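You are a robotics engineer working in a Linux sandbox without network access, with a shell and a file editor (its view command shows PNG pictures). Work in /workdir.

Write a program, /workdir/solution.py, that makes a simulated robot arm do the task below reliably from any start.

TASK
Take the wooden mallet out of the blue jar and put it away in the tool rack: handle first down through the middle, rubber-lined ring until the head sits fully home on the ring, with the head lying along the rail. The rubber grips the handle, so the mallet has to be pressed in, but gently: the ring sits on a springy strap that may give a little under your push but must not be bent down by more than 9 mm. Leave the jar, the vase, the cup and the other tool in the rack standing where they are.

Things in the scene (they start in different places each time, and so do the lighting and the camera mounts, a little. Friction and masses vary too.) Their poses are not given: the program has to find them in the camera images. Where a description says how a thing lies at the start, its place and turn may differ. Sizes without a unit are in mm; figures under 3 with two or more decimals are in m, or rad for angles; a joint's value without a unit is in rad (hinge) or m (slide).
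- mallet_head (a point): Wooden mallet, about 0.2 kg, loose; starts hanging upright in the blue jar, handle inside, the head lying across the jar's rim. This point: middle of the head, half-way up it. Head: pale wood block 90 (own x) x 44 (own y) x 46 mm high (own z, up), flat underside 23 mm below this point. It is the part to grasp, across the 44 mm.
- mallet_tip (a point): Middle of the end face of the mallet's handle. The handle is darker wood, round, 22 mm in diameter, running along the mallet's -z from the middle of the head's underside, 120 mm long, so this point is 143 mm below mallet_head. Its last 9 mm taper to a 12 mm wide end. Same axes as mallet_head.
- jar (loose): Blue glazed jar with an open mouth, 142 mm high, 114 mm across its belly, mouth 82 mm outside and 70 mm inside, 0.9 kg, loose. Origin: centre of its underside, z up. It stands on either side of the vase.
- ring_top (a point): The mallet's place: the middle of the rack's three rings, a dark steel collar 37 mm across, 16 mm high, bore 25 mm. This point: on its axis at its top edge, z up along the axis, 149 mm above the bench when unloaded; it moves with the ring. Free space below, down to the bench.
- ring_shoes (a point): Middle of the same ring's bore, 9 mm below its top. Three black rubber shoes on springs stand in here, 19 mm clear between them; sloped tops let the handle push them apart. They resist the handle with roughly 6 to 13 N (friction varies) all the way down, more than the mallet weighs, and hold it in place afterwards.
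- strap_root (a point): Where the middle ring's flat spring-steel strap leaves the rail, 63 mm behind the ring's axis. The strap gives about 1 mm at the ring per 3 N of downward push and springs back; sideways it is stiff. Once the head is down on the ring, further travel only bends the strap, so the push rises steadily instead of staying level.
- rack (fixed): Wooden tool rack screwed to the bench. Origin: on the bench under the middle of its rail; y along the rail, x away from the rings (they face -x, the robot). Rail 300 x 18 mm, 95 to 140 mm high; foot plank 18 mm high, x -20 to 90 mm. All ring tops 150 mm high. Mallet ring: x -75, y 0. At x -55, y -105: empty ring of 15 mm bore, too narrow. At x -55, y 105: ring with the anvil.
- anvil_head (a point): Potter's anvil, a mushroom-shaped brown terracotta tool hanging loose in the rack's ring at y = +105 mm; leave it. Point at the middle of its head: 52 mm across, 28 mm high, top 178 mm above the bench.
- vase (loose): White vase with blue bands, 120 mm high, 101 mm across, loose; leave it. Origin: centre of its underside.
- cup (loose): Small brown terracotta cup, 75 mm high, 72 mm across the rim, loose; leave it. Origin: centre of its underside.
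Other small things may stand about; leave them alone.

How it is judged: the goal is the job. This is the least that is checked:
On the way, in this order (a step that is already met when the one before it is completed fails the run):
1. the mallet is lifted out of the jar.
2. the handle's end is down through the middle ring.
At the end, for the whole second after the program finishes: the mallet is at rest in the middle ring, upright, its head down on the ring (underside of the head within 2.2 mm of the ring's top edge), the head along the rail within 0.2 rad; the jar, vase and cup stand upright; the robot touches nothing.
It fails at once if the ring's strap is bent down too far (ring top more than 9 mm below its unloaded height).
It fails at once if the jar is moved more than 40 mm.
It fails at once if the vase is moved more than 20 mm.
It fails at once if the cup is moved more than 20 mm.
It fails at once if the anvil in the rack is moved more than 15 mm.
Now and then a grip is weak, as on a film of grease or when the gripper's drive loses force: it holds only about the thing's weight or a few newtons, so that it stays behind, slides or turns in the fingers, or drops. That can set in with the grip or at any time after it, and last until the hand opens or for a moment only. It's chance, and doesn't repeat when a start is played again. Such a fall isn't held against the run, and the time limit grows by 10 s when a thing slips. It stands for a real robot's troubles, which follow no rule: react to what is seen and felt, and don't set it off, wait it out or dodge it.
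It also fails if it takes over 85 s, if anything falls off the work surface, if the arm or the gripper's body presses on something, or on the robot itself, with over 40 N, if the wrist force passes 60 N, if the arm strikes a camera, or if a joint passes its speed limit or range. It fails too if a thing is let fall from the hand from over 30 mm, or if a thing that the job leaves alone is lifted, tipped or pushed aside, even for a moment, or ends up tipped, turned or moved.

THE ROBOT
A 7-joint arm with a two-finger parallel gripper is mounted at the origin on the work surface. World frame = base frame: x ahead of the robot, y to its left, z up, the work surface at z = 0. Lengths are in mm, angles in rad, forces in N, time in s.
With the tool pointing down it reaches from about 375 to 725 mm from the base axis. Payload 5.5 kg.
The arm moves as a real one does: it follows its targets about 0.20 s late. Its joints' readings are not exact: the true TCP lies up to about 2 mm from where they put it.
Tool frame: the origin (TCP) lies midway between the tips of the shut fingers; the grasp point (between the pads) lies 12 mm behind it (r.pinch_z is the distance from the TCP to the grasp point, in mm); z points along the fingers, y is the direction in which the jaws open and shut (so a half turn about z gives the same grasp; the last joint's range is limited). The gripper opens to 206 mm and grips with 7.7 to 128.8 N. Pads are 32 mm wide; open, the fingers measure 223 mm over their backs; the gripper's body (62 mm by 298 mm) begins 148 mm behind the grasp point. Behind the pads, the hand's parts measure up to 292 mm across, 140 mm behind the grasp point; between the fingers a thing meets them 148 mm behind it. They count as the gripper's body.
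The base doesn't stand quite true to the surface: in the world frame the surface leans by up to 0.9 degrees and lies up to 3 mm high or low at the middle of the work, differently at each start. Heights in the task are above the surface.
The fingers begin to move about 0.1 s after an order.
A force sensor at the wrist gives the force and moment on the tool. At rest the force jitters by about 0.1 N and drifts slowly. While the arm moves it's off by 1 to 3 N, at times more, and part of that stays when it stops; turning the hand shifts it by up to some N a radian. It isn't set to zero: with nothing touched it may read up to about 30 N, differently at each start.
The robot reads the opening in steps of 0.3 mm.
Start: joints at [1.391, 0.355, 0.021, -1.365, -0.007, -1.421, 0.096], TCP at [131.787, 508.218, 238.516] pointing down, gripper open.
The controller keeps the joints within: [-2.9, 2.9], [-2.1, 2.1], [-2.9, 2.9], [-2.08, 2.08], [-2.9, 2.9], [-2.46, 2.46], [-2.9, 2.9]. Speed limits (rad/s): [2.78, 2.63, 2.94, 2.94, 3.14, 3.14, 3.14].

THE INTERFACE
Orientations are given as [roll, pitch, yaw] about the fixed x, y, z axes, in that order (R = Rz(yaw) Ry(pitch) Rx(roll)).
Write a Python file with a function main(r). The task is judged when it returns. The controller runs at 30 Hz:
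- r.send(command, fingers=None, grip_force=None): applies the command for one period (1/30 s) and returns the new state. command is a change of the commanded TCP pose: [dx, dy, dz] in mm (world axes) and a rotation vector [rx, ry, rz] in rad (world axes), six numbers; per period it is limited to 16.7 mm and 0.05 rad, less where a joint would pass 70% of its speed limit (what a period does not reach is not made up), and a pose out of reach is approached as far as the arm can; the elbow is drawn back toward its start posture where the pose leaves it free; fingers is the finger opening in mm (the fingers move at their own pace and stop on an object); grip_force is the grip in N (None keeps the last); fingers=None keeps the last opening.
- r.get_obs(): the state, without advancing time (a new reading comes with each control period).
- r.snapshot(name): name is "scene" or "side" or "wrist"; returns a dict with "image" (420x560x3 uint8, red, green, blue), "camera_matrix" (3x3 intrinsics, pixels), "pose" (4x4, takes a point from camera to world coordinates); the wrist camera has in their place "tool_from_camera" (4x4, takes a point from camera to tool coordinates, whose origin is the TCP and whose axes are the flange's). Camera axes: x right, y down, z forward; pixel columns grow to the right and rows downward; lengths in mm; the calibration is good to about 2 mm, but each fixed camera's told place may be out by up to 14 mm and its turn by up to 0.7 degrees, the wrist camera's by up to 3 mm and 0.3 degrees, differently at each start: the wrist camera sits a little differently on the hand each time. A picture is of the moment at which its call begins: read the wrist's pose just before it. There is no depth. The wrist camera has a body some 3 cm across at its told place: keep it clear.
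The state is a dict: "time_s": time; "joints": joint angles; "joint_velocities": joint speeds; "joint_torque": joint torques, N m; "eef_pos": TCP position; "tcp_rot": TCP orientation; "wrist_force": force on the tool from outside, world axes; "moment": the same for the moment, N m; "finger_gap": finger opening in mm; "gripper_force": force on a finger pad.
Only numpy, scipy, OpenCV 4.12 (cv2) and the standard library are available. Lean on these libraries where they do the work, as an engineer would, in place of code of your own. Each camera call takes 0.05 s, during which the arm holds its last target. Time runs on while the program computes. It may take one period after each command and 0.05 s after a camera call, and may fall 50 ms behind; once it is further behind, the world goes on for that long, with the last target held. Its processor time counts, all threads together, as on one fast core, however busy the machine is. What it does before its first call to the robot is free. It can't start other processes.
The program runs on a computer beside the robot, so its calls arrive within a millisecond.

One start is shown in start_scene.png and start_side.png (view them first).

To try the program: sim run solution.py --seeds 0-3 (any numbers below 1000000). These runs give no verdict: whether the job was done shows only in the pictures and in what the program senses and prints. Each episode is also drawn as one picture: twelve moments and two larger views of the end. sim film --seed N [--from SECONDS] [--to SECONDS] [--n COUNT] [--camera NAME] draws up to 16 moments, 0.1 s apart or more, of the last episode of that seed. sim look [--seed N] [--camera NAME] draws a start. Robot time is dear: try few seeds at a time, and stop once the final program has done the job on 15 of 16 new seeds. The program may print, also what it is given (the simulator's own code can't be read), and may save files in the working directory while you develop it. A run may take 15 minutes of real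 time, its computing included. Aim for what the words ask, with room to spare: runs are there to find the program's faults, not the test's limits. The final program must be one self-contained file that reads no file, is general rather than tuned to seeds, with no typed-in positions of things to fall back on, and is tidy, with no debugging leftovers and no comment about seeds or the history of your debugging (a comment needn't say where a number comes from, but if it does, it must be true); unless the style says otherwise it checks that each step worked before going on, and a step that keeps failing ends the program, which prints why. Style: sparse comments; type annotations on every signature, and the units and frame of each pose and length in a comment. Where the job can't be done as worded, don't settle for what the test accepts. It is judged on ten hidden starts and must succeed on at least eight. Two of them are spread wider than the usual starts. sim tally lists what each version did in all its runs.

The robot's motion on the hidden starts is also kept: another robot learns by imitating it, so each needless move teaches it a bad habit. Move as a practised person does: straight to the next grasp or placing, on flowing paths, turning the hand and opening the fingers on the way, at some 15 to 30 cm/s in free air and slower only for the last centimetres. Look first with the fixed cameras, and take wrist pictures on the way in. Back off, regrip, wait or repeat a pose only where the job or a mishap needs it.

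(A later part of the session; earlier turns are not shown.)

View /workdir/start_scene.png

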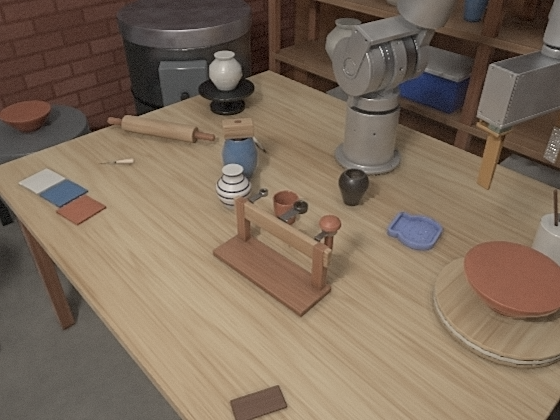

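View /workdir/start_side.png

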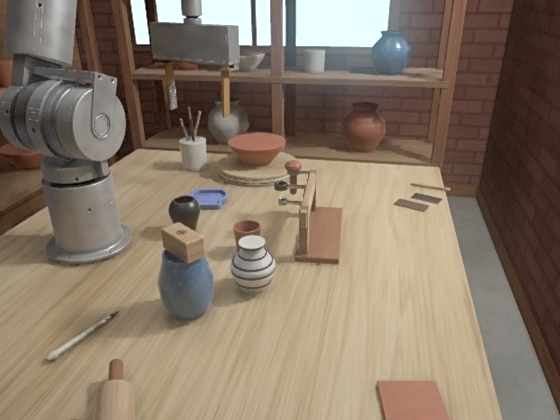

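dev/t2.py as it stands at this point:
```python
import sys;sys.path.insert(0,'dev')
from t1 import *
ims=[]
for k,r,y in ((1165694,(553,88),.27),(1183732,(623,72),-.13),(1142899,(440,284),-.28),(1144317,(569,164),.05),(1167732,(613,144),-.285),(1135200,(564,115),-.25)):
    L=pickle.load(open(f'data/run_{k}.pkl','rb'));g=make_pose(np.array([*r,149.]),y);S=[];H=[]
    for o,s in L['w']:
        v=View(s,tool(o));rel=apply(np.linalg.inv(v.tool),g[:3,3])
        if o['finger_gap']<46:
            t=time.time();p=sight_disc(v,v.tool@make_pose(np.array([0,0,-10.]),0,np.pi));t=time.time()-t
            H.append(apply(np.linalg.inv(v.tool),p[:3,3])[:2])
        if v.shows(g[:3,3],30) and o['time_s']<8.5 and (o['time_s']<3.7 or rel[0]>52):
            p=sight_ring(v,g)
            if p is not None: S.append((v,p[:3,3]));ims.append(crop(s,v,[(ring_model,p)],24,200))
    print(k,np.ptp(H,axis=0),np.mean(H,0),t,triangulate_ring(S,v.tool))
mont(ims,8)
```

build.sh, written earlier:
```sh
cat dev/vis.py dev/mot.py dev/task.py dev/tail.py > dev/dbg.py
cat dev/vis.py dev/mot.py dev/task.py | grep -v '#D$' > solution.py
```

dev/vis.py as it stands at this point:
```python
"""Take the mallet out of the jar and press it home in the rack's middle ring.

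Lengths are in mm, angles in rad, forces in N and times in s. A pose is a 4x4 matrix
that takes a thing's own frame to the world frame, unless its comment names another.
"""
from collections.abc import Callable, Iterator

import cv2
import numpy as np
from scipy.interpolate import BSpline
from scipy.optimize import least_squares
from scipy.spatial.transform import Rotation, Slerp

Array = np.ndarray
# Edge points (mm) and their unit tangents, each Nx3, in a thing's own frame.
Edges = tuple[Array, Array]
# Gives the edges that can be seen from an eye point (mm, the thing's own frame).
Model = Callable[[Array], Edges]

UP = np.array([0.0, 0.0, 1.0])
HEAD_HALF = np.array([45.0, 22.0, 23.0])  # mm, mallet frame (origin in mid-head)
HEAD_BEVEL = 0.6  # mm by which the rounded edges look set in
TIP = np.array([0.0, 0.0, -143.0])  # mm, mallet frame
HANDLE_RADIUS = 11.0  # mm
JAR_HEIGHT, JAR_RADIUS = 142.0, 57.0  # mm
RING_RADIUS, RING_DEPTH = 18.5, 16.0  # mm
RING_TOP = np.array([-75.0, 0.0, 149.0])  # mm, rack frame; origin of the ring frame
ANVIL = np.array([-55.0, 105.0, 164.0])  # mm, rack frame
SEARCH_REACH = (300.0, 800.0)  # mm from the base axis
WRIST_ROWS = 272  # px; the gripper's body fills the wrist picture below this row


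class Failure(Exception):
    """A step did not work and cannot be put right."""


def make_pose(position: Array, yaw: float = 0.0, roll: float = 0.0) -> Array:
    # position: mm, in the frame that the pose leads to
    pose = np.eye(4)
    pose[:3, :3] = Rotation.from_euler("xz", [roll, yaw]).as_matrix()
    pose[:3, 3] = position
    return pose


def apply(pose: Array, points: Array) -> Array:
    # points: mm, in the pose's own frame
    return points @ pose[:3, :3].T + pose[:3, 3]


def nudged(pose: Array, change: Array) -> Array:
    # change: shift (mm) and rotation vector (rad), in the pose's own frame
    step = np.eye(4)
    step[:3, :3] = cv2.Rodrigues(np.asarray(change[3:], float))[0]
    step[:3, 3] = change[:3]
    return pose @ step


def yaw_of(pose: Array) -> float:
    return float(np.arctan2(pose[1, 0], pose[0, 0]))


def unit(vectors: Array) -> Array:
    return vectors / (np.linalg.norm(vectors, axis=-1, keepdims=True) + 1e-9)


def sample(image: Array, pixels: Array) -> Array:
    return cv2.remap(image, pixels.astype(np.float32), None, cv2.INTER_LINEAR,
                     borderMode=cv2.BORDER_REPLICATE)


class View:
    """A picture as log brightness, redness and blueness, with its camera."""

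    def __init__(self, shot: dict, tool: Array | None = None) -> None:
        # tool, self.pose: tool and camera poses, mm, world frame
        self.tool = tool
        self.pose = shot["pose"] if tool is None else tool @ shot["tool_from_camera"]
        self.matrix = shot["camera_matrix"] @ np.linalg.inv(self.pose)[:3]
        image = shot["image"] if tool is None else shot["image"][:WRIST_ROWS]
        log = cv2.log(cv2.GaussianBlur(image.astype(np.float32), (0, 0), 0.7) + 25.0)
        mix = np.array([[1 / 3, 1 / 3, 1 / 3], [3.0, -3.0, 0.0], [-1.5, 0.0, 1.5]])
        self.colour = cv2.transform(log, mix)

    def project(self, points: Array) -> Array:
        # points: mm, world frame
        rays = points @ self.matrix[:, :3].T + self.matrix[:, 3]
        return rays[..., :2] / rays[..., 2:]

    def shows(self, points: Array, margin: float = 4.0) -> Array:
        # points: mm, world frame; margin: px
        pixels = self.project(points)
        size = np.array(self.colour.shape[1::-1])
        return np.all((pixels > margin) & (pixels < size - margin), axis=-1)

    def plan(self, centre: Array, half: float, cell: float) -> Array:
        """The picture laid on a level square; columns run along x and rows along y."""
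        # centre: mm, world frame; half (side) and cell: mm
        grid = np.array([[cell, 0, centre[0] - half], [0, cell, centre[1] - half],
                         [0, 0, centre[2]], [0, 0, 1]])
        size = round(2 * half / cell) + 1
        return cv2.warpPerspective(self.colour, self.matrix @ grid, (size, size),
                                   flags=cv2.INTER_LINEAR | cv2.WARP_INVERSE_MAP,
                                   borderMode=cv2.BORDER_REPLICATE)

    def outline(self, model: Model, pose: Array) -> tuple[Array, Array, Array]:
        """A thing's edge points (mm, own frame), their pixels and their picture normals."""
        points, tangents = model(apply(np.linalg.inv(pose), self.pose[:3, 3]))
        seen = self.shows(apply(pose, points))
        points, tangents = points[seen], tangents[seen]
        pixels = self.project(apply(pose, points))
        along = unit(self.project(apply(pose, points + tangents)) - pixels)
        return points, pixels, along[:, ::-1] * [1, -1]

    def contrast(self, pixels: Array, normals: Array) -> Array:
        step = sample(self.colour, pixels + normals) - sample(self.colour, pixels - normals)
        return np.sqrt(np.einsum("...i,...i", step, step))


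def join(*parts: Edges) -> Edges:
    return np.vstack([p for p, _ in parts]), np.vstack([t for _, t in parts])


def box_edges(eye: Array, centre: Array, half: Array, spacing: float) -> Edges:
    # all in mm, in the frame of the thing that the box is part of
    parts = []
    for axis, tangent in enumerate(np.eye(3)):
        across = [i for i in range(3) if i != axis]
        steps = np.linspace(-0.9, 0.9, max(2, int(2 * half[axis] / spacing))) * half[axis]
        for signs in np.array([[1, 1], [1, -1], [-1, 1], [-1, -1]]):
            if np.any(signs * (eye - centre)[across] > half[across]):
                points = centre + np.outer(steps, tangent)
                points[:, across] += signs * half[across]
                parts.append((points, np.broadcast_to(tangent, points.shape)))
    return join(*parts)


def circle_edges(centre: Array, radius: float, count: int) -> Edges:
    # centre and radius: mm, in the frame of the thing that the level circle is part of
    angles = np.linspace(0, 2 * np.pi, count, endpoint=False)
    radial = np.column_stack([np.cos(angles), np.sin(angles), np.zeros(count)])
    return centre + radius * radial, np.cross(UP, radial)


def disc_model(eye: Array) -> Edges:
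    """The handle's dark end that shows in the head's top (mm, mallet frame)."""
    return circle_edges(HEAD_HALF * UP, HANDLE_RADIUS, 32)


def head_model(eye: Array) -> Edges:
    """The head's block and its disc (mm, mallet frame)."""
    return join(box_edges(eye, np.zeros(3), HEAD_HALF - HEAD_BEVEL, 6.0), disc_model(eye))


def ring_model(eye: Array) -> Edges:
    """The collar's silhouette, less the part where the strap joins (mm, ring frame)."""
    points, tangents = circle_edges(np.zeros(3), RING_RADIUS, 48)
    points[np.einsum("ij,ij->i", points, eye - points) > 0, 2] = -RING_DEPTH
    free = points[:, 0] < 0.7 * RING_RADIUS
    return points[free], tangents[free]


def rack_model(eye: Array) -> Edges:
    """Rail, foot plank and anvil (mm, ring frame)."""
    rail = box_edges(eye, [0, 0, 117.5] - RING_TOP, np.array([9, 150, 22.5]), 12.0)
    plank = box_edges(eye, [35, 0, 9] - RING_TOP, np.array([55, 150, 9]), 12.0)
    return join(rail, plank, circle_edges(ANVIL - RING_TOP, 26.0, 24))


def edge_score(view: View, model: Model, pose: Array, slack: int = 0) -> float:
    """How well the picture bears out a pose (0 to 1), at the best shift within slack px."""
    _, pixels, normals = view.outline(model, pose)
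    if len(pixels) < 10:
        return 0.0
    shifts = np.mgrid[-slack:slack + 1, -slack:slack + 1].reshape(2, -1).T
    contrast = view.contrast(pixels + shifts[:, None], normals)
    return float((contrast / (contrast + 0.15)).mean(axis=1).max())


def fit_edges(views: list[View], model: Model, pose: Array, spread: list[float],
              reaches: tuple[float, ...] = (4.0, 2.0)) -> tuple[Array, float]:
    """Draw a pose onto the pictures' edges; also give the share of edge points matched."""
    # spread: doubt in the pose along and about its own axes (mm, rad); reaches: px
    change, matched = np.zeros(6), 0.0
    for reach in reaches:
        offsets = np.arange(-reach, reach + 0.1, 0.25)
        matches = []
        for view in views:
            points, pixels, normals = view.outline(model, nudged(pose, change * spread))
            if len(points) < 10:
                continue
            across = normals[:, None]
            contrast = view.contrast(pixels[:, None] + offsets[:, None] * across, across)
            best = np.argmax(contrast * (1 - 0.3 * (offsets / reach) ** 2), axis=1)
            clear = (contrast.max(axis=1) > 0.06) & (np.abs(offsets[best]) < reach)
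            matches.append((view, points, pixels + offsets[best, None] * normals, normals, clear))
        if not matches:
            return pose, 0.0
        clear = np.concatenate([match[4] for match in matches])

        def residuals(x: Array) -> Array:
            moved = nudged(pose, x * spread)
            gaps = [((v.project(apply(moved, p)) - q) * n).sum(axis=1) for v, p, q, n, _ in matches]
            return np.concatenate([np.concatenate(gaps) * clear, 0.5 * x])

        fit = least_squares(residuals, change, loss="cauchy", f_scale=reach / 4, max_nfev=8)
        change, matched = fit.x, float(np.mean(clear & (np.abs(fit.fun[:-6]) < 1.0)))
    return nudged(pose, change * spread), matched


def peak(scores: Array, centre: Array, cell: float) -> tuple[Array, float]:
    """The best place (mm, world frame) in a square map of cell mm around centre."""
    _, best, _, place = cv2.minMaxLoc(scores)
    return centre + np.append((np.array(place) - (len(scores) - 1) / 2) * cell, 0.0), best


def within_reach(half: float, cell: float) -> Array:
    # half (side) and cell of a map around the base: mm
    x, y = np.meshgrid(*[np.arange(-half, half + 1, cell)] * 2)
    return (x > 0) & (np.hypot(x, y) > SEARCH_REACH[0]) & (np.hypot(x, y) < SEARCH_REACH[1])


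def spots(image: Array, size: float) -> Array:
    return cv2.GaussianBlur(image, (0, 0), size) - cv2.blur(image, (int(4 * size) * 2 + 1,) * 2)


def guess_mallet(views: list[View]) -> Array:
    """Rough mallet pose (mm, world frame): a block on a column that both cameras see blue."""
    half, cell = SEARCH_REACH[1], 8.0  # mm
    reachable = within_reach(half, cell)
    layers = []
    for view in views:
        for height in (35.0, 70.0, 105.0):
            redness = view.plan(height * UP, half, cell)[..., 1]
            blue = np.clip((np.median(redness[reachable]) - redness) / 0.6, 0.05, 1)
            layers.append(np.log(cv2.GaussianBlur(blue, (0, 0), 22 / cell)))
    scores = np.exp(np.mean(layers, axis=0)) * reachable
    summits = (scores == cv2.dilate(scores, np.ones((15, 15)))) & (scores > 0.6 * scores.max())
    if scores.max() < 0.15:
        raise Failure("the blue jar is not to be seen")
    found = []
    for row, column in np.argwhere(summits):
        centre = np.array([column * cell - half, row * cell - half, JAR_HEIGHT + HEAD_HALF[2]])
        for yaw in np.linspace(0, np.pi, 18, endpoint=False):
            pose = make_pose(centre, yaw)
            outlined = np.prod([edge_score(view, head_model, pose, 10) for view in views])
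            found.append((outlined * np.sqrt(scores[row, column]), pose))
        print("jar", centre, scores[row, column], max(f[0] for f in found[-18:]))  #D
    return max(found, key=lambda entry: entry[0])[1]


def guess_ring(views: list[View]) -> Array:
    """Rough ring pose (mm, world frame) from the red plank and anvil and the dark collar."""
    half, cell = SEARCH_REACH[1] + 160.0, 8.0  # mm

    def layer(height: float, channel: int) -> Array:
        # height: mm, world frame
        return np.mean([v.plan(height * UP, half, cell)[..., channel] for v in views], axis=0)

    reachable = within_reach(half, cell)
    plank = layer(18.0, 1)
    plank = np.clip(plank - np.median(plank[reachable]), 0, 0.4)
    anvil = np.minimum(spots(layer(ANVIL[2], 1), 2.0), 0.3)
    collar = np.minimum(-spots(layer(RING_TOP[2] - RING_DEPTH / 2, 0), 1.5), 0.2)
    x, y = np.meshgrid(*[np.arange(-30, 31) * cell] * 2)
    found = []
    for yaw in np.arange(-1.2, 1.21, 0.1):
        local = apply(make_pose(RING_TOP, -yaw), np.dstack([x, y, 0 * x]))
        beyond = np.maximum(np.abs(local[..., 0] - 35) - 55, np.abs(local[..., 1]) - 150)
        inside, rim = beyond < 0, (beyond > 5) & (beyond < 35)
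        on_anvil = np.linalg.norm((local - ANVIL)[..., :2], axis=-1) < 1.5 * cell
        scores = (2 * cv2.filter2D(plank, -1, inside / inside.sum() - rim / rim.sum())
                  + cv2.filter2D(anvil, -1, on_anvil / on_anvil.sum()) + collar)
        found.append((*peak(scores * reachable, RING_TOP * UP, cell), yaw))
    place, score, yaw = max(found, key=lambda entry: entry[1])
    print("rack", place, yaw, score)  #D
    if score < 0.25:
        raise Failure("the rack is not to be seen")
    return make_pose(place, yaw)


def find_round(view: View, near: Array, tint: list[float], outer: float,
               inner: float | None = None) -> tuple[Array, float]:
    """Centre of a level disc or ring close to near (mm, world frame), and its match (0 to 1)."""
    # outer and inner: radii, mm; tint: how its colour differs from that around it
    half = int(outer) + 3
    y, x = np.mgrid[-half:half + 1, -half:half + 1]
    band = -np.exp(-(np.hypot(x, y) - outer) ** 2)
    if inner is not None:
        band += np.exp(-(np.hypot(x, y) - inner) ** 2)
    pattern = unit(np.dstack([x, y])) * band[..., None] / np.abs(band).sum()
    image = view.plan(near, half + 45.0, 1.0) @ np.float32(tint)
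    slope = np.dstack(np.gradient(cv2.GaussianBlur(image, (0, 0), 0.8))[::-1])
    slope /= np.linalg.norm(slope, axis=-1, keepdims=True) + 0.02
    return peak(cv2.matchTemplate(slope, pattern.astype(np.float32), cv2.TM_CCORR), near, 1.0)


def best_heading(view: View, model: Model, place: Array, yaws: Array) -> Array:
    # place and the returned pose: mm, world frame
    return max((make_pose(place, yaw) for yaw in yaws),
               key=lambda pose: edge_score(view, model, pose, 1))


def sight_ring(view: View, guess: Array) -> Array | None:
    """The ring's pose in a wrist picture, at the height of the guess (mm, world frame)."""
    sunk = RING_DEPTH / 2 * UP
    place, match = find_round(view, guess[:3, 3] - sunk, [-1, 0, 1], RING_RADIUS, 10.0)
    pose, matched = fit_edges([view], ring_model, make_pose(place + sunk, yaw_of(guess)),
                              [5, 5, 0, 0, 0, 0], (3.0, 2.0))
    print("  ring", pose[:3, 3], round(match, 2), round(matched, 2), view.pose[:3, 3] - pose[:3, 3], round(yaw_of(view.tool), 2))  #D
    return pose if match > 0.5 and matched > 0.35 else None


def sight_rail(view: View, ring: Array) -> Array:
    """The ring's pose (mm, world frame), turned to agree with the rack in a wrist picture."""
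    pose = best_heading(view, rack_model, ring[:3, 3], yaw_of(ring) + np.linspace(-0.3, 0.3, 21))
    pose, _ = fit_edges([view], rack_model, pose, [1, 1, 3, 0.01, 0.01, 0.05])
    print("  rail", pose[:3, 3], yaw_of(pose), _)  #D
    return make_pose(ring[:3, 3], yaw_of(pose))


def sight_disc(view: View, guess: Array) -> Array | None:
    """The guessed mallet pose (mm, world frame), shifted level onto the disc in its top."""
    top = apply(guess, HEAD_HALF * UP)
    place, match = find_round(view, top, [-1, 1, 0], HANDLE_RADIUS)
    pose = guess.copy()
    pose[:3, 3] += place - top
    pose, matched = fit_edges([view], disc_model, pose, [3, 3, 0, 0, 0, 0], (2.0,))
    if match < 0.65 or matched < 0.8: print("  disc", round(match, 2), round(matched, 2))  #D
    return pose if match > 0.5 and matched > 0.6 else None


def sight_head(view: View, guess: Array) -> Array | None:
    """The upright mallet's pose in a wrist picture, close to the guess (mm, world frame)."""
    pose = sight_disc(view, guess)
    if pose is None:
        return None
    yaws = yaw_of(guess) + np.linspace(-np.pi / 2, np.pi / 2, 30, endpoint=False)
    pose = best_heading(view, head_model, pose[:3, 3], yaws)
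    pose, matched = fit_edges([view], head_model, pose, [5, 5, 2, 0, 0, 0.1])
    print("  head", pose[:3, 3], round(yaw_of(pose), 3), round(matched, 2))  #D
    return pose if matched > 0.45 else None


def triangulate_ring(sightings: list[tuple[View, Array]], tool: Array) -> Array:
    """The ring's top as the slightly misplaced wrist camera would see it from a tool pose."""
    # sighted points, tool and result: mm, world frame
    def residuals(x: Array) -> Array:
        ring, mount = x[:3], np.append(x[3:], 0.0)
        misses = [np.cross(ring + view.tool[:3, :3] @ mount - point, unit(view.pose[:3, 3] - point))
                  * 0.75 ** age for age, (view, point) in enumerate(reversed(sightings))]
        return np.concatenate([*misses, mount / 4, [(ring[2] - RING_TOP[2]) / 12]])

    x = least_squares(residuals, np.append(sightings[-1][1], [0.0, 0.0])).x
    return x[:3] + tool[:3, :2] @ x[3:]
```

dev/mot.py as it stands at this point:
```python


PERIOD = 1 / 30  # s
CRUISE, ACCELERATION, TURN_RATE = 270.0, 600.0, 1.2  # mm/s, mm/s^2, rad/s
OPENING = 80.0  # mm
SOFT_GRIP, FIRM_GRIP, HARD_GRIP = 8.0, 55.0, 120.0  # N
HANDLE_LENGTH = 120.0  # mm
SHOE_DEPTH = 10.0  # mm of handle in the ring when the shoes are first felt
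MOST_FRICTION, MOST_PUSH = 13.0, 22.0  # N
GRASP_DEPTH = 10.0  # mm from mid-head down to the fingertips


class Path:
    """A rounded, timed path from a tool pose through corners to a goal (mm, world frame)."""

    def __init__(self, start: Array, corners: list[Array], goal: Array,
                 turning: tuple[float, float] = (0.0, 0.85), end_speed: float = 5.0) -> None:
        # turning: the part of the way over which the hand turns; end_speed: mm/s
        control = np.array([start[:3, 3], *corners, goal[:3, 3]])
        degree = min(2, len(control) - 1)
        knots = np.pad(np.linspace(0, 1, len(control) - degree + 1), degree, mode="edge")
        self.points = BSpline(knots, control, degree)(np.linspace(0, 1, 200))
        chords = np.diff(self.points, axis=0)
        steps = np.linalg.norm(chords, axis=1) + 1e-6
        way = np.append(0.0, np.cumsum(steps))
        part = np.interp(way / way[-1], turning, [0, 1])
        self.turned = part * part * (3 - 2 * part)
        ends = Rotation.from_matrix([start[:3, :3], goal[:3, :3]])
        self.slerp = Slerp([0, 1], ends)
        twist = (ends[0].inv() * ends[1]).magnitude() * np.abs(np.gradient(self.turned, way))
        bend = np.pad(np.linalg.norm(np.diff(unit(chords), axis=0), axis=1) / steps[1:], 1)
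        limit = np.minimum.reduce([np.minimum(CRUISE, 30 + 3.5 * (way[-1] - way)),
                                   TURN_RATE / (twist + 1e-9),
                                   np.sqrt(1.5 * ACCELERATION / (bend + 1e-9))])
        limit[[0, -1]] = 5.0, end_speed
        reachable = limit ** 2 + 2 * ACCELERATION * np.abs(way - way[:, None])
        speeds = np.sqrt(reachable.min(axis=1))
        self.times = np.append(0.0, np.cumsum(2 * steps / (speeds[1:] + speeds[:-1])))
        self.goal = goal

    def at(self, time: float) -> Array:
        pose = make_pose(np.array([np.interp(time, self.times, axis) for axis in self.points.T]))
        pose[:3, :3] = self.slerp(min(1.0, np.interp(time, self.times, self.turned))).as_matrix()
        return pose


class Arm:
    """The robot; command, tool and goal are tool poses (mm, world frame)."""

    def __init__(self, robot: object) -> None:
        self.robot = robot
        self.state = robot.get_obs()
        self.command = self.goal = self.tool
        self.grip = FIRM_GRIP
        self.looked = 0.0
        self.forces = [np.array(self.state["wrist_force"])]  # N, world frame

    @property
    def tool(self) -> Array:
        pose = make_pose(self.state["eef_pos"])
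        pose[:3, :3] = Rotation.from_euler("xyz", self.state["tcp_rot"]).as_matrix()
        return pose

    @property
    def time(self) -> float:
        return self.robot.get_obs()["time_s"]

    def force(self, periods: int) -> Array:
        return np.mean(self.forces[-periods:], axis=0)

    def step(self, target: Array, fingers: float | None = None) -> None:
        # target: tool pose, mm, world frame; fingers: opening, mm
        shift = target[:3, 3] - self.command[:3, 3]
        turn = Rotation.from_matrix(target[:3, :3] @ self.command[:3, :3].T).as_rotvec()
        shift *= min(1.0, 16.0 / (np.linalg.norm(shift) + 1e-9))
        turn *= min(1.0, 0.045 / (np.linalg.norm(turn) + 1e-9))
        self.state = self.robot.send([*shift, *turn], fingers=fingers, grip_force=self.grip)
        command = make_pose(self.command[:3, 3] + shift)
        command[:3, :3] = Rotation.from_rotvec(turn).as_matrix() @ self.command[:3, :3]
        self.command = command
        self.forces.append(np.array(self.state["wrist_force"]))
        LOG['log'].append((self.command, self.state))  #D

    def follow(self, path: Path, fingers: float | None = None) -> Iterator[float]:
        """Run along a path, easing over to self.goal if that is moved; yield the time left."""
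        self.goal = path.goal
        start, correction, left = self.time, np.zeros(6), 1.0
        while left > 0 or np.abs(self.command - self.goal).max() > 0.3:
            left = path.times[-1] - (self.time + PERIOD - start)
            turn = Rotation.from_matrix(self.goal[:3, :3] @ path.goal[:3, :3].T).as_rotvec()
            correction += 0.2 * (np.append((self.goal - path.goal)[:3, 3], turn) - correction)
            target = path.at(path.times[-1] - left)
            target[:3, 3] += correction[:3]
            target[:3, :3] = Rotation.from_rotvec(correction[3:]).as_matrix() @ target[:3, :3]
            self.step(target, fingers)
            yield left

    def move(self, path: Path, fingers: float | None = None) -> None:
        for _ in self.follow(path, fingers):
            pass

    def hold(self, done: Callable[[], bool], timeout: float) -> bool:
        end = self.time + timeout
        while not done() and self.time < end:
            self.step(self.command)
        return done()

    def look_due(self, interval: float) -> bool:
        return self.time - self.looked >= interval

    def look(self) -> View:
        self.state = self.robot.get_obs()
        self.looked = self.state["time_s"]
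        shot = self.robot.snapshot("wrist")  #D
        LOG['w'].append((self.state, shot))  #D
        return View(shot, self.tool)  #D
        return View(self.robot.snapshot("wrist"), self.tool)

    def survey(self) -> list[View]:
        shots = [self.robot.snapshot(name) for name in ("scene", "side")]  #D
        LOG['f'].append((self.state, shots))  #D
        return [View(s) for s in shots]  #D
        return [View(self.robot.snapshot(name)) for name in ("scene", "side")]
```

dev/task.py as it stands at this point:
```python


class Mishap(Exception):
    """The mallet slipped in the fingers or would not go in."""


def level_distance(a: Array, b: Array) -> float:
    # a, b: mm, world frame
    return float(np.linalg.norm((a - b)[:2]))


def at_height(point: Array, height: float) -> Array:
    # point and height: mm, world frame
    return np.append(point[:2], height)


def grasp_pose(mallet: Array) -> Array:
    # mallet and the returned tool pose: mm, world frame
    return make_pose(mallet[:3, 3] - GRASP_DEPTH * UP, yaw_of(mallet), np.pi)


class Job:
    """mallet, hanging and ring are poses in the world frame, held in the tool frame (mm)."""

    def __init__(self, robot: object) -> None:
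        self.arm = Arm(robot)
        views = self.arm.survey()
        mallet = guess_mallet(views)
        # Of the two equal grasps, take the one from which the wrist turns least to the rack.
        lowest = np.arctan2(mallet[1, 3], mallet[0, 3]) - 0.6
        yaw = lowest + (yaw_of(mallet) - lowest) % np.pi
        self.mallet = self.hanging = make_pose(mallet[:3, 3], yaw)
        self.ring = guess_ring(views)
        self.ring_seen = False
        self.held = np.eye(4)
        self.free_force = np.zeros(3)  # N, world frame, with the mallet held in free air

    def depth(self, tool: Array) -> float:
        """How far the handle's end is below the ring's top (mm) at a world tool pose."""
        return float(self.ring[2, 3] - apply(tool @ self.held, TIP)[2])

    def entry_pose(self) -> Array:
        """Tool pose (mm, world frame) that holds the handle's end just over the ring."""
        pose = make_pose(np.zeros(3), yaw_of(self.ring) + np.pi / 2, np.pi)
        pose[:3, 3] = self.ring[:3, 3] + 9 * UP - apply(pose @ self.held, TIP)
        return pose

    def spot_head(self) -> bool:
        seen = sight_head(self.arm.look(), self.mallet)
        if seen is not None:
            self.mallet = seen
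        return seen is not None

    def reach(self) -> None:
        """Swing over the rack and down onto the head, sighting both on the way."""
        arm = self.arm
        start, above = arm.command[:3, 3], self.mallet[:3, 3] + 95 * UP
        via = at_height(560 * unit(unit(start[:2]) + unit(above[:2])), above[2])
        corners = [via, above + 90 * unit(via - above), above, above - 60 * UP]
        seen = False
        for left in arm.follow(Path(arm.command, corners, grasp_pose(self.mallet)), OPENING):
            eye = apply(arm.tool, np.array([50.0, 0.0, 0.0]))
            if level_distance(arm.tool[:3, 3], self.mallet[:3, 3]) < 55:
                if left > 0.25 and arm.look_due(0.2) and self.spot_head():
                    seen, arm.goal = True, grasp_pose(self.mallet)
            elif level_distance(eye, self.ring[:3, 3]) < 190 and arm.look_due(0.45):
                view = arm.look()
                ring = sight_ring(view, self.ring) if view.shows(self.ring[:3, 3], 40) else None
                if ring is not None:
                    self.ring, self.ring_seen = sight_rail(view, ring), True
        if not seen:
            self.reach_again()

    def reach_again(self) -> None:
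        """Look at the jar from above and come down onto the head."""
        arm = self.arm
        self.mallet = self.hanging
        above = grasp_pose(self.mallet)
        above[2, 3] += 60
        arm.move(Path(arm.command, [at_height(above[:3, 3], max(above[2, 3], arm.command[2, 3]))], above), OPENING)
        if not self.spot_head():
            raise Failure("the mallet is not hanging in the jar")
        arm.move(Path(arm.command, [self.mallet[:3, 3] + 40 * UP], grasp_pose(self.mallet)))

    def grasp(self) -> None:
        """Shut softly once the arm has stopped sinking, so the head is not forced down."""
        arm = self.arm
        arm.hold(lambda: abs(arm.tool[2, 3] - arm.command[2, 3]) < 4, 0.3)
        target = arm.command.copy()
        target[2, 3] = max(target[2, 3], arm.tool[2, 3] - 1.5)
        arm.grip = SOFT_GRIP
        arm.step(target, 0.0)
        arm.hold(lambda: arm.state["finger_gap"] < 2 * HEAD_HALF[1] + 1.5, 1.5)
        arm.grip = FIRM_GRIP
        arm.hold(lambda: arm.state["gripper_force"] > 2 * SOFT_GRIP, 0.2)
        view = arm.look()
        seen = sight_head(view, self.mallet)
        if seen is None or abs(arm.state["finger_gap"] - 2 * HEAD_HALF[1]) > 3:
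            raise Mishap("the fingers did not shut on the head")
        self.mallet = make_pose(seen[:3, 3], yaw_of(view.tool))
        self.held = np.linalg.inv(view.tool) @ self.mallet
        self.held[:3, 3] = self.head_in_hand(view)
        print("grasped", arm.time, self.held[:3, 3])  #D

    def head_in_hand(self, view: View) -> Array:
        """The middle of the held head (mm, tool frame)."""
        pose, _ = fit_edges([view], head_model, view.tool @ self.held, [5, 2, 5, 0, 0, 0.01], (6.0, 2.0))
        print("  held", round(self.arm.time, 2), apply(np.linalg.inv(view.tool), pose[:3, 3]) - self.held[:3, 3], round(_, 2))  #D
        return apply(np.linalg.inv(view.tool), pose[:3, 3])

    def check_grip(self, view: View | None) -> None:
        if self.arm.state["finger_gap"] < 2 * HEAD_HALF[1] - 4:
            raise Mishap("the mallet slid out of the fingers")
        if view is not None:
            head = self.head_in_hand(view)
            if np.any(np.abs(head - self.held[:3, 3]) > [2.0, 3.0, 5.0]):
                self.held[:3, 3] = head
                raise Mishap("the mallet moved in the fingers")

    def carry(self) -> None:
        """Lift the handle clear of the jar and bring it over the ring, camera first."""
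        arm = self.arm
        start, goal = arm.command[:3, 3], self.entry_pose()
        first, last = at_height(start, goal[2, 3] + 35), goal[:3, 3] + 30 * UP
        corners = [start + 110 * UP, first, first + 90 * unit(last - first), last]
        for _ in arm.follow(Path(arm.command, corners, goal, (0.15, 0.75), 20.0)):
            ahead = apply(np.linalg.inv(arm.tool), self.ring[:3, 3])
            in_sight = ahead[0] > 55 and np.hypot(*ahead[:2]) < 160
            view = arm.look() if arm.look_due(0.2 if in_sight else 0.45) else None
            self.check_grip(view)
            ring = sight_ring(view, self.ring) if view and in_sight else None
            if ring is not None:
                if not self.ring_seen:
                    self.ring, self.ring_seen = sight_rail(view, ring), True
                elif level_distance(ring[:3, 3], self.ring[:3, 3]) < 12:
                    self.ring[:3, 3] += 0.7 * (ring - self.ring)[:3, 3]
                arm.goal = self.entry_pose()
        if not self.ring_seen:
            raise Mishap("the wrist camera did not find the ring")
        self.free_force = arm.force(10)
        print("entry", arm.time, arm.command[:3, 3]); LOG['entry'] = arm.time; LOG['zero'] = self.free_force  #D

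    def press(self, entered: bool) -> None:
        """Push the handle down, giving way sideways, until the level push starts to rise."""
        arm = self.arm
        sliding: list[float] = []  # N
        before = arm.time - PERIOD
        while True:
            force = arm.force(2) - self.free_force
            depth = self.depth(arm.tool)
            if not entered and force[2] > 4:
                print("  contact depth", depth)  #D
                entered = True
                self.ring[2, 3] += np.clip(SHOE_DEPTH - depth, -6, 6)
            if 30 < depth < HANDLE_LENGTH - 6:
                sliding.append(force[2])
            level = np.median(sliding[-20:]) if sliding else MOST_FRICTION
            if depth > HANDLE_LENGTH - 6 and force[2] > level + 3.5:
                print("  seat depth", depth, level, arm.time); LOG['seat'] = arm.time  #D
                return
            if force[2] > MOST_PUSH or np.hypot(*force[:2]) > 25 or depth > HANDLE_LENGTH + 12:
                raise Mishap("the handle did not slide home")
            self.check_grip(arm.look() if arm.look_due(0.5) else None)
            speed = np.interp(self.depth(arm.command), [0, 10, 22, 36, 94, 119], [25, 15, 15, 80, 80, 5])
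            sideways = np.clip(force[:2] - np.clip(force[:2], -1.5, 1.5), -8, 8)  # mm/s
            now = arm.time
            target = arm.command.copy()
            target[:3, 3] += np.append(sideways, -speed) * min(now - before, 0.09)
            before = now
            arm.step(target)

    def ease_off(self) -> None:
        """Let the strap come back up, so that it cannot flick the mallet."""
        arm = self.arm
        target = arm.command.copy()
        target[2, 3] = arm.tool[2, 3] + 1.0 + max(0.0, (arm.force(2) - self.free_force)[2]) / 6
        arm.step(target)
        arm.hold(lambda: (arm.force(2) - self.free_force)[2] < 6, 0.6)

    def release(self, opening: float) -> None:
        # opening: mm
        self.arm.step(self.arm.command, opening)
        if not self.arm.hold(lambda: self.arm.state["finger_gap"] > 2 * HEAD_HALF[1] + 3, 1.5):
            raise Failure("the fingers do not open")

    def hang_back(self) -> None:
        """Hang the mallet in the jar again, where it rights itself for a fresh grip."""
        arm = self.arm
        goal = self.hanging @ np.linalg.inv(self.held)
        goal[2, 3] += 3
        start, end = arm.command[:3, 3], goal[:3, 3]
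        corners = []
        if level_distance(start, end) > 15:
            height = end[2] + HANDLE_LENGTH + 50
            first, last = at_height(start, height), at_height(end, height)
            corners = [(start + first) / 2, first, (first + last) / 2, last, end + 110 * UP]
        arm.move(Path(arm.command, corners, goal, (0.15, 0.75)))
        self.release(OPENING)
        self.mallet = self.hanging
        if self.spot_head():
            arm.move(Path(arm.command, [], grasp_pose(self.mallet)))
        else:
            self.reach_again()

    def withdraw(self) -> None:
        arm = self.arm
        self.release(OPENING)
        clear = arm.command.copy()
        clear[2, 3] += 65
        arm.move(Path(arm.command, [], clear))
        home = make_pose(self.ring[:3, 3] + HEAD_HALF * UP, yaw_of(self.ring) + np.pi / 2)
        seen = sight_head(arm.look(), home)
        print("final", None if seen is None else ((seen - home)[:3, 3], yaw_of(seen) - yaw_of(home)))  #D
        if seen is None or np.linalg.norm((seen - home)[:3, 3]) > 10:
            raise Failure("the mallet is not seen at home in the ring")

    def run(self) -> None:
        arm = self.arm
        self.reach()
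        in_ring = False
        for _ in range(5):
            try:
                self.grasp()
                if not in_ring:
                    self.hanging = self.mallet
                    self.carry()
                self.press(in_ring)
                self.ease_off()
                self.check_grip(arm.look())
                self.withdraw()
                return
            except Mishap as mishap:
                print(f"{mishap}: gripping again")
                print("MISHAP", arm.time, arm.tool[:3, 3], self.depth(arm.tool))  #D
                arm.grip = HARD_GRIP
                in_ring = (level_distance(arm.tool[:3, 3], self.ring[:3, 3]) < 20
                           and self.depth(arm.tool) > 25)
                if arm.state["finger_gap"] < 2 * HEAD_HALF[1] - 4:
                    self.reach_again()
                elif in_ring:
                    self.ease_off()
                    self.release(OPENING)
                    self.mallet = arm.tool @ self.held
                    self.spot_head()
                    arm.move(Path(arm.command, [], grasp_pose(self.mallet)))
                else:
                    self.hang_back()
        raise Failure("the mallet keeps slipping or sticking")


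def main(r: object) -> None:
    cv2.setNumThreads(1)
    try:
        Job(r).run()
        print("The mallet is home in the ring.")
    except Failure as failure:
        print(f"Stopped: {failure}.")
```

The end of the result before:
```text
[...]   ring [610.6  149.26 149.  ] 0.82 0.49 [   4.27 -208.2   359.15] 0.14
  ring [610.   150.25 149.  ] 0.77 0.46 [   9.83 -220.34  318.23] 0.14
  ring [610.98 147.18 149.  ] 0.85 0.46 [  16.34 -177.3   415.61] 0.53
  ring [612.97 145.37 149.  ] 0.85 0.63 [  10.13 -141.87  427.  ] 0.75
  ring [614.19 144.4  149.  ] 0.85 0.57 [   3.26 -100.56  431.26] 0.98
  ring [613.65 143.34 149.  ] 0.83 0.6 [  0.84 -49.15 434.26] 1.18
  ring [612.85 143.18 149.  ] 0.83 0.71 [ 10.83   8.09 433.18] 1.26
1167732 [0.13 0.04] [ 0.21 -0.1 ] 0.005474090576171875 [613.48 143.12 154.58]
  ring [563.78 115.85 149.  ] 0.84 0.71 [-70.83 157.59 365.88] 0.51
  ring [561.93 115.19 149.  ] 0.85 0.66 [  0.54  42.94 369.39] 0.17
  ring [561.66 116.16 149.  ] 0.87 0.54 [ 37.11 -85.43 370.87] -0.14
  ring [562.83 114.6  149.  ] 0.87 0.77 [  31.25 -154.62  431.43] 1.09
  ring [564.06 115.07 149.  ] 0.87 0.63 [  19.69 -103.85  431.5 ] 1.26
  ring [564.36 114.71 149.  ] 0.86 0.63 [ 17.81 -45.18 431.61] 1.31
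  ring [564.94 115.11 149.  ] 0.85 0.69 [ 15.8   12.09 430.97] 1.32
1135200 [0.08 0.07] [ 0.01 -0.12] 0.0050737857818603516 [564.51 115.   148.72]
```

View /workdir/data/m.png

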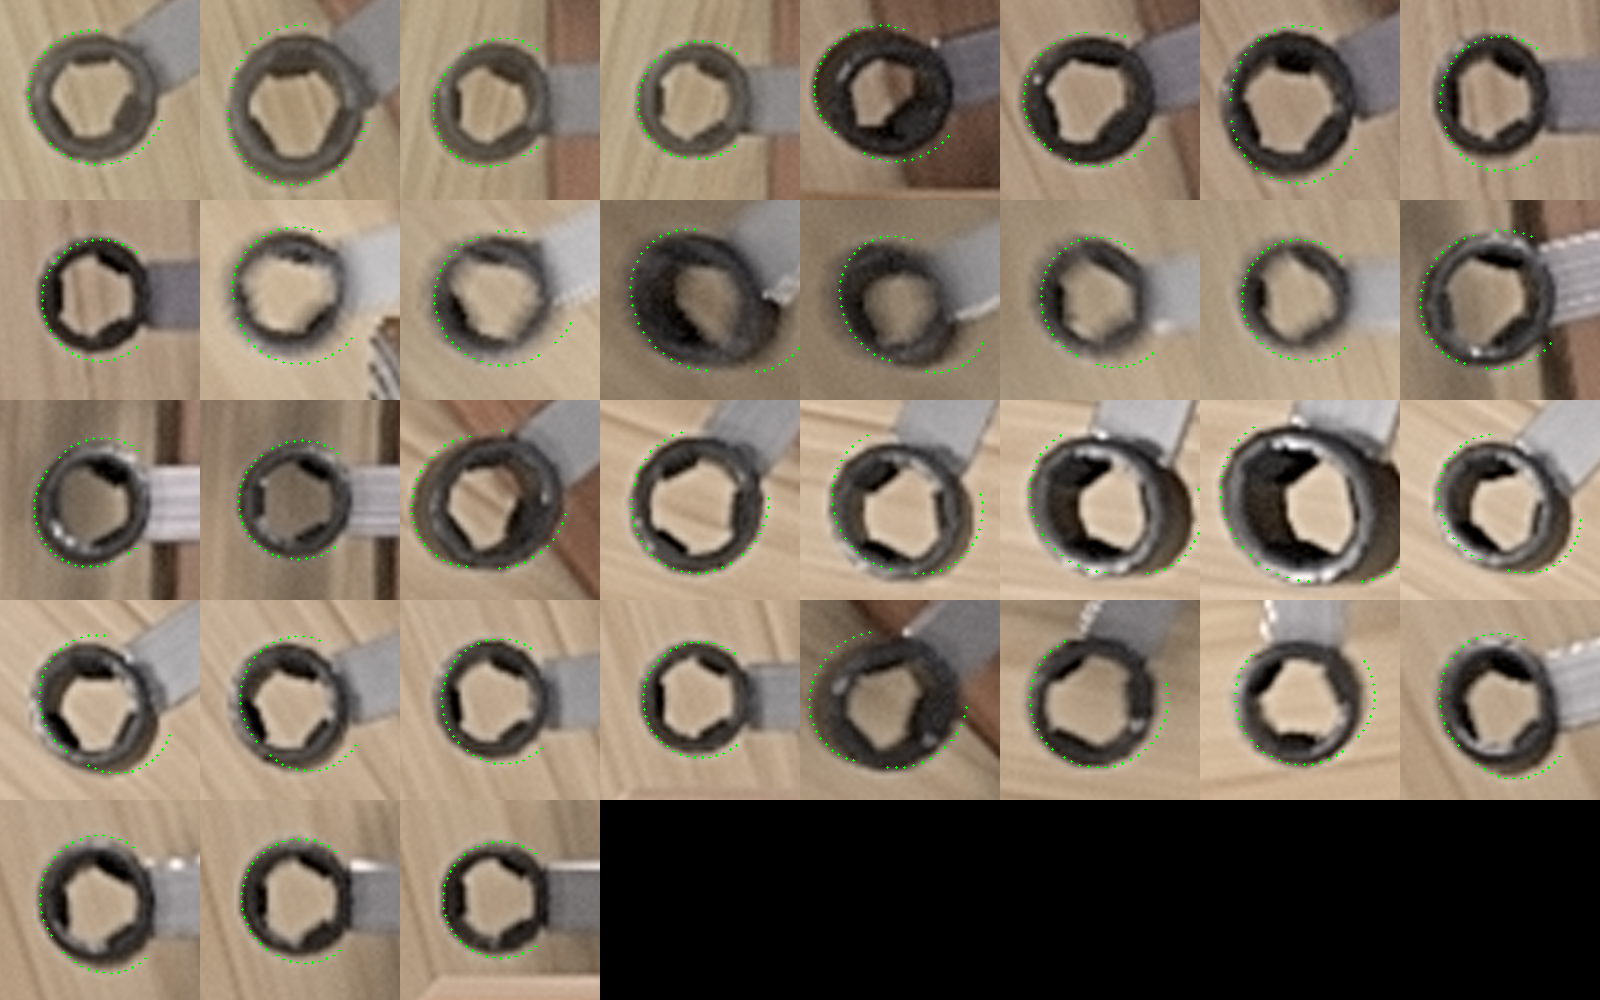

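```bash
cd /workdir; python3 - <<'E'
def sub(s,a,b,new):
    i=s.index(a);j=s.index(b,i);return s[:i]+new+s[j:]
s=open('dev/vis.py').read()
s=s.replace("circle_edges(np.zeros(3), RING_RADIUS, 48)","circle_edges(np.zeros(3), RING_RADIUS - RING_BEVEL, 48)")
s=s.replace("HEAD_BEVEL = 0.6  # mm by which the rounded edges look set in","HEAD_BEVEL, RING_BEVEL = 0.6, 0.9  # mm by which the outlines look set in")
open('dev/vis.py','w').write(s)
s=open('dev/mot.py').read()
s=s.replace("self.grip = FIRM_GRIP\n","self.grip = self.squeeze = SOFT_GRIP  # N, wanted and ordered\n")
s=s.replace("        self.state = self.robot.send([*shift, *turn], fingers=fingers, grip_force=self.grip)","        self.squeeze = min(self.grip, 1.4 * self.squeeze)\n        self.state = self.robot.send([*shift, *turn], fingers=fingers, grip_force=self.squeeze)")
open('dev/mot.py','w').write(s)
s=open('dev/task.py').read()
s=s.replace("self.ring_seen = False","self.sightings: list[tuple[View, Array]] = []  # of the ring's top, mm, world frame")
s=s.replace('''    def reach(self)''','''    def spot_ring(self, view: View) -> None:
        seen = sight_ring(view, self.ring) if view.shows(self.ring[:3, 3], 25) else None
        if seen is None or (self.sightings and level_distance(seen[:3, 3], self.ring[:3, 3]) > 15):
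            return
        if len(self.sightings) < 2:
            self.ring = sight_rail(view, seen)
        self.sightings.append((view, seen[:3, 3]))
        self.ring[:3, 3] = triangulate_ring(self.sightings, self.entry_pose())

    def reach(self)''')
s=sub(s,"            elif level_distance(eye","        if not seen:",'''            elif level_distance(eye, self.ring[:3, 3]) < 190 and arm.look_due(0.45):
                self.spot_ring(arm.look())
''')
s=sub(s,"        arm.grip = FIRM_GRIP\n","    def carry",'''        arm.grip = FIRM_GRIP
        view = arm.look()
        seen = sight_disc(view, make_pose(self.mallet[:3, 3], yaw_of(view.tool)))
        self.mallet = self.mallet if seen is None else seen
        self.held = np.linalg.inv(view.tool) @ self.mallet
        print("grasped", arm.time, self.held[:3, 3])  #D
        if seen is None or abs(arm.state["finger_gap"] - 2 * HEAD_HALF[1]) > 4:
            raise Mishap("the fingers did not shut on the head")

    def holding(self) -> bool:
        return self.arm.state["finger_gap"] > 2 * HEAD_HALF[1] - 4

    def check_grip(self, view: View | None) -> None:
        if not self.holding():
            raise Mishap("the mallet slid out of the fingers")
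        if view is not None:
            expected = view.tool @ self.held
            seen = sight_disc(view, expected)
            if seen is None or level_distance(seen[:3, 3], expected[:3, 3]) > 0.5: print("  held", self.arm.time, None if seen is None else (np.linalg.inv(expected) @ seen)[:3, 3])  #D
            if seen is None or level_distance(seen[:3, 3], expected[:3, 3]) > 1.2:
                raise Mishap("the mallet moved in the fingers")

''')
s=sub(s,"            ring = sight_ring(view, self.ring) if view and","            raise Mishap(\"the wrist",'''            if view and in_sight:
                self.spot_ring(view)
                arm.goal = self.entry_pose()
        if not self.sightings:
''')
s=s.replace("np.clip(SHOE_DEPTH - depth, -6, 6)","np.clip(SHOE_DEPTH - depth, -8, 8)").replace("80, 80, 5]","80, 80, 6]")
s=sub(s,"        target[2, 3] = arm.tool[2, 3] + 1.0","    def release",'''        if (arm.force(2) - self.free_force)[2] > 6:
            target[2, 3] = arm.tool[2, 3] + 5.5
            arm.step(target)
            arm.hold(lambda: (arm.force(1) - self.free_force)[2] < 6, 0.6)
        target[2, 3] = arm.tool[2, 3]
        arm.step(target)

''')
s=s.replace('''    def hang_back(self)''','''    def find_in_hand(self) -> None:
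        """Measure where the head has slid or turned to between the fingers."""
        view = self.arm.look()
        fits = []
        for slide in (-24.0, -12.0, 0.0, 12.0, 24.0, 36.0):
            pose = sight_disc(view, nudged(view.tool @ self.held, np.array([0, 0, slide, 0, 0, 0])))
            if pose is not None:
                fits.append(fit_edges([view], head_model, pose, [5, 2, 8, 0, 0.05, 0]))
        if fits:
            self.held = np.linalg.inv(view.tool) @ max(fits, key=lambda fit: fit[1])[0]
        print("  in hand", self.held[:3, 3], self.held[:3, 2], [round(f[1], 2) for f in fits])  #D

    def regrip_in_ring(self) -> None:
        """Take a fresh grip while the ring holds the handle, and stand the mallet upright."""
        arm = self.arm
        self.mallet = arm.tool @ self.held
        target = arm.command.copy()
        target[2, 3] = self.mallet[2, 3] - GRASP_DEPTH
        self.release(REGRIP_OPENING)
        if self.depth(arm.tool) > RING_DEPTH + 10:
            arm.move(Path(arm.command, [], target))
        arm.hold(lambda: arm.state["finger_gap"] > REGRIP_OPENING - 6, 0.5)
        self.grasp()
        head = (arm.command @ self.held)[:3, 3]
        pivot = self.pivot - RING_DEPTH / 2 * UP
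        lean = np.arctan2((head - pivot) @ arm.tool[:3, 0], (head - pivot)[2])
        print("  lean", lean)  #D
        if abs(lean) > 0.02 and (head - pivot)[2] > 60:
            self.held = nudged(self.held, np.array([-HEAD_HALF[2] * lean, 0, 0, 0, lean, 0]))
            upright = make_pose(at_height(pivot, head[2]), yaw_of(arm.command))
            arm.move(Path(arm.command, [], upright @ np.linalg.inv(self.held), (0.0, 1.0)))

    def hang_back(self)''')
s=s.replace("        self.held = np.eye(4)\n","        self.held = np.eye(4)\n        self.pivot = np.zeros(3)  # where the handle was felt to go in, mm, world frame\n")
s=s.replace("            if 30 < depth <","            self.pivot = at_height((arm.tool @ self.held)[:3, 3], self.ring[2, 3])\n            if 30 < depth <")
s=sub(s,"    def run(self)","def main",'''    def recover(self) -> bool:
        """Get ready for a new grip; tell whether the handle stays in the ring."""
        arm = self.arm
        arm.grip = HARD_GRIP
        over_ring = level_distance(arm.tool[:3, 3], self.ring[:3, 3]) < 25
        if not self.holding():
            self.reach_again()
            return False
        if over_ring and self.depth(arm.tool) > 0:
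            self.ease_off()
        self.find_in_hand()
        if over_ring and self.depth(arm.tool) > 3 and not self.jammed:
            return True
        self.hang_back()
        return False

    def run(self) -> None:
        self.reach()
        in_ring = False
        for _ in range(5):
            try:
                self.jammed = False
                if in_ring:
                    self.regrip_in_ring()
                else:
                    self.grasp()
                    self.hanging = self.mallet
                    self.carry()
                self.press(in_ring)
                self.ease_off()
                self.check_grip(self.arm.look())
                self.withdraw()
                return
            except Mishap as mishap:
                print(f"Gripping again: {mishap}.")
                print("MISHAP", self.arm.time, self.arm.tool[:3, 3], self.depth(self.arm.tool), self.arm.state['gripper_force'])  #D
                in_ring = self.recover()
        raise Failure("the mallet keeps slipping or sticking")


''')
s=s.replace('''                raise Mishap("the handle did not''','''                self.jammed = depth < RING_DEPTH + 10
                raise Mishap("the handle did not''')
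open('dev/task.py','w').write(s)
s=open('dev/mot.py').read().replace("OPENING = 80.0  # mm","OPENING, REGRIP_OPENING = 80.0, 58.0  # mm");open('dev/mot.py','w').write(s)
E
python3 dev/t2.py | grep -v '  ring'; sh dev/build.sh; sim run dev/dbg.py --seeds 4-11 > data/out.txt; grep -v -e '  head' -e ' rail' -e printed -e ' jar' -e ' rack' data/out.txt
```

```text
1165694 [2.33 1.33] [-0.47 -3.  ] 0.006083250045776367 [553.    86.84 148.05]
1183732 [1.89 1.45] [-1.27 -0.36] 0.006395816802978516 [622.18  73.41 147.66]
1142899 [0.31 0.22] [-0.73 -0.13] 0.005623340606689453 [437.87 285.84 142.73]
1144317 [0.11 0.28] [-1.16 -1.23] 0.004941701889038086 [567.91 164.36 150.99]
1167732 [0.13 0.04] [ 0.21 -0.1 ] 0.00546574592590332 [612.06 144.04 154.79]
1135200 [0.08 0.07] [ 0.01 -0.12] 0.005130767822265625 [563.6  115.42 150.5 ]
seed 4: ran (15.55 s, 0.17 s of it while the program computed)
  peaks (forces smoothed over 0.04 s; joint_speed as a share of its limit): {'wrist_N': 14.85, 'joint_speed': 0.29}
      ring [510.86 158.57 149.  ] 0.83 1.0 [-43.59  54.29 368.29] 1.48
      ring [509.33 158.81 149.  ] 0.83 1.0 [-36.27 -72.89 368.38] 1.53
    grasped 5.1833 [-0.7  -0.66 -9.62]
      ring [509.41 158.19 149.8 ] 0.84 0.95 [-16.7  -85.75 434.92] 1.32
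      ring [510.16 158.32 149.38] 0.82 1.0 [ -3.69 -30.04 433.4 ] 1.32
    entry 8.0667 [510.55 159.44 291.37]
      contact depth 9.746361630283985
      disc 0.79 0.78
      disc 0.78 0.78
      disc 0.78 0.78
      disc 0.78 0.78
      seat depth 122.90297903003693 9.615356876901462 12.6833
    final (array([1.55, 0.45, 0.47]), 0.018815222449590774)
    The mallet is home in the ring.
    log 1187208
    SUM grasp 15.5 entry 12.1 seat 16.8 lat 5.1 shift [ 0.   -0.05] q7 2.07
seed 5: ran (16.04 s, 0.16 s of it while the program computed)
  peaks (forces smoothed over 0.04 s; joint_speed as a share of its limit): {'wrist_N': 17.07, 'joint_speed': 0.24}
      ring [622.55  74.62 149.  ] 0.77 1.0 [-121.48  171.84  368.01] 1.16
      ring [622.36  74.44 149.  ] 0.86 0.97 [-68.22  60.68 370.39] 1.11
      ring [622.03  74.75 148.77] 0.86 0.62 [-47.56 -63.02 371.34] 1.06
    grasped 5.275 [-2.06 -0.1  -9.07]
      ring [621.91  72.84 149.47] 0.84 0.81 [ -9.59 -34.24 433.29] 1.44
    entry 7.875 [622.14  75.55 291.66]
      contact depth 12.99344003923423
      seat depth 124.68837323218506 11.611560808776657 13.275
    final (array([ 0.53, -0.9 , -2.53]), -0.040643920831376024)
    The mallet is home in the ring.
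    log 1183732
    SUM grasp 20.0 entry 19.5 seat 17.6 lat 3.5 shift [-1.04 -1.16] q7 1.44
seed 6: ran (16.1 s, 0.17 s of it while the program computed)
  peaks (forces smoothed over 0.04 s; joint_speed as a share of its limit): {'wrist_N': 15.2, 'joint_speed': 0.27}
      ring [572.41  88.72 149.  ] 0.81 1.0 [-64.64 180.09 367.62] 0.81
      ring [570.57  89.78 149.  ] 0.86 0.97 [  7.54  64.69 370.6 ] 0.61
      ring [569.96  90.68 153.28] 0.87 0.86 [ 44.62 -64.62 367.26] 0.45
      disc 0.66 0.72
    grasped 5.25 [-0.54 -0.08 -9.28]
      ring [571.73  88.95 153.75] 0.86 1.0 [ 18.22 -53.83 433.68] 1.46
      ring [571.85  89.28 152.52] 0.85 1.0 [ 12.18   2.32 431.39] 1.49
    entry 8.0333 [571.76  89.76 295.05]
      contact depth 19.70314083130765
      seat depth 123.23129171847273 10.327672311682267 13.2333
    final (array([ 1.09, -0.67,  1.7 ]), 0.011906337771008246)
    The mallet is home in the ring.
    log 1180705
    SUM grasp 16.9 entry 17.6 seat 16.4 lat 4.3 shift [-0.07 -0.82] q7 1.37
seed 7: ran (15.54 s, 0.17 s of it while the program computed)
  peaks (forces smoothed over 0.04 s; joint_speed as a share of its limit): {'wrist_N': 15.44, 'joint_speed': 0.46}
      ring [556.25 143.91 149.  ] 0.78 0.89 [-97.34 184.23 364.58] 0.88
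      ring [553.33 145.52 149.  ] 0.83 1.0 [ -0.79  68.78 368.89] 0.63
      ring [553.24 145.9  155.46] 0.86 0.89 [ 61.18 -53.47 364.61] 0.41
    grasped 5.325 [  0.07  -1.39 -10.05]
      ring [553.64 143.13 154.26] 0.85 0.89 [ 47.23 -72.78 432.98] 1.38
      ring [553.83 143.68 152.47] 0.84 0.97 [ 34.28 -18.26 432.04] 1.4
    entry 8.3417 [554.88 143.33 294.19]
      contact depth 9.729158825647545
      seat depth 121.79036217990307 9.730205884506319 12.775
    final (array([ 1.38, -0.54,  1.22]), -0.003400752523968986)
    The mallet is home in the ring.
    log 1134605
    SUM grasp 9.8 entry 17.0 seat 15.7 lat 5.5 shift [ 0.02 -0.7 ] q7 1.22
seed 8: ran (16.62 s, 0.17 s of it while the program computed)
  peaks (forces smoothed over 0.04 s; joint_speed as a share of its limit): {'wrist_N': 16.6, 'joint_speed': 0.25}
      ring [535.83 251.11 149.  ] 0.8 0.97 [-141.25  119.14  362.55] 1.34
      ring [535.34 251.36 149.  ] 0.85 0.89 [-58.33  20.01 366.87] 1.36
      ring [533.86 250.02 150.18] 0.87 0.84 [  2.97 -96.17 368.89] 1.37
    grasped 5.3167 [-3.74 -1.57 -8.87]
      ring [534.8  252.25 149.25] 0.85 0.95 [ -0.46 -64.15 432.73] 1.74
      ring [534.88 252.35 149.46] 0.84 1.0 [ -7.69  -7.71 429.3 ] 1.75
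    entry 8.5833 [535.47 256.4  292.11]
      contact depth 15.684482372269287
      seat depth 124.02396980014026 8.925894092350998 13.75
    final (array([ 1.01, -0.71,  1.86]), -0.018073304078266128)
    The mallet is home in the ring.
    log 1175937
    SUM grasp 19.0 entry 15.6 seat 16.3 lat 4.8 shift [-0.19 -2.73] q7 1.71
seed 9: ran (14.24 s, 0.14 s of it while the program computed)
  peaks (forces smoothed over 0.04 s; joint_speed as a share of its limit): {'wrist_N': 19.26, 'joint_speed': 0.22}
      ring [548.83 135.38 149.  ] 0.82 1.0 [-75.39  62.4  367.88] 1.39
      disc 0.5 1.0
    grasped 4.375 [-1.97  0.69 -8.61]
      ring [548.25 137.17 149.  ] 0.82 1.0 [-64.37 -80.41 435.69] 1.63
      ring [548.2  136.91 153.29] 0.81 1.0 [-49.55 -27.78 428.94] 1.72
    entry 6.4917 [546.86 139.06 295.77]
      contact depth 15.202641682505487
      seat depth 121.23835513847851 11.908087138470826 11.2083
    final (array([ 1.5 , -0.23,  0.62]), 0.002143972206054112)
    The mallet is home in the ring.
    log 1142463
    SUM grasp 23.6 entry 19.3 seat 18.2 lat 2.6 shift [-0.1  -0.15] q7 1.57
seed 10: ran (14.61 s, 0.23 s of it while the program computed)
  peaks (forces smoothed over 0.04 s; joint_speed as a share of its limit): {'wrist_N': 13.35, 'joint_speed': 0.22}
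      ring [498.94  67.41 149.  ] 0.85 1.0 [ 33.66  99.73 369.92] 0.97
      ring [498.3   67.71 149.  ] 0.82 0.78 [ 41.57 -24.06 368.34] 0.9
    grasped 5.0083 [-1.   -2.74 -9.63]
      ring [498.98  65.08 149.9 ] 0.83 0.78 [ 19.13 -61.49 433.24] 1.31
      ring [499.17  65.41 146.78] 0.82 0.86 [ 16.52  -3.91 434.73] 1.35
    entry 7.3417 [501.53  66.18 289.82]
      contact depth 7.547125430185844
      seat depth 122.99160427965603 9.343344539760245 11.775
    final (array([ 1.19, -0.51, -2.27]), -0.004383113388906068)
    The mallet is home in the ring.
    log 1186725
    SUM grasp 15.6 entry 14.4 seat 15.7 lat 5.7 shift [ 0.44 -0.02] q7 1.34
seed 11: ran (15.68 s, 0.15 s of it while the program computed)
  peaks (forces smoothed over 0.04 s; joint_speed as a share of its limit): {'wrist_N': 15.27, 'joint_speed': 0.22}
      ring [440.4  284.97 149.  ] 0.84 0.78 [-100.48  172.24  359.52] 1.17
      ring [440.38 284.1  149.  ] 0.83 0.59 [  8.52  83.82 366.63] 1.01
      ring [439.95 282.27 147.91] 0.83 0.51 [ 87.71 -18.55 371.23] 0.86
      disc 0.44 0.5
    grasped 4.5333 [-1.02  0.02 -9.41]
      ring [438.97 286.16 146.42] 0.83 0.81 [ 59.27 -45.18 431.97] 1.28
    entry 7.2 [439.6  286.27 292.19]
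      contact depth 17.56809660868379
      seat depth 125.6383467155494 9.683293721855895 12.8167
    final (array([-2.42, -0.4 , -1.42]), -0.01061531147111583)
    The mallet is home in the ring.
    log 1142899
    SUM grasp 13.5 entry 15.1 seat 15.8 lat 7.5 shift [-4.38 -0.44] q7 0.87
seed 4 drawn, picture: /workdir/pics/film_31_4.png
seed 5 drawn, picture: /workdir/pics/film_31_5.png
seed 6 drawn, picture: /workdir/pics/film_31_6.png
seed 7 drawn, picture: /workdir/pics/film_31_7.png
seed 8 drawn, picture: /workdir/pics/film_31_8.png
seed 9 drawn, picture: /workdir/pics/film_31_9.png
seed 10 drawn, picture: /workdir/pics/film_31_10.png
seed 11 drawn, picture: /workdir/pics/film_31_11.png
8 run
```

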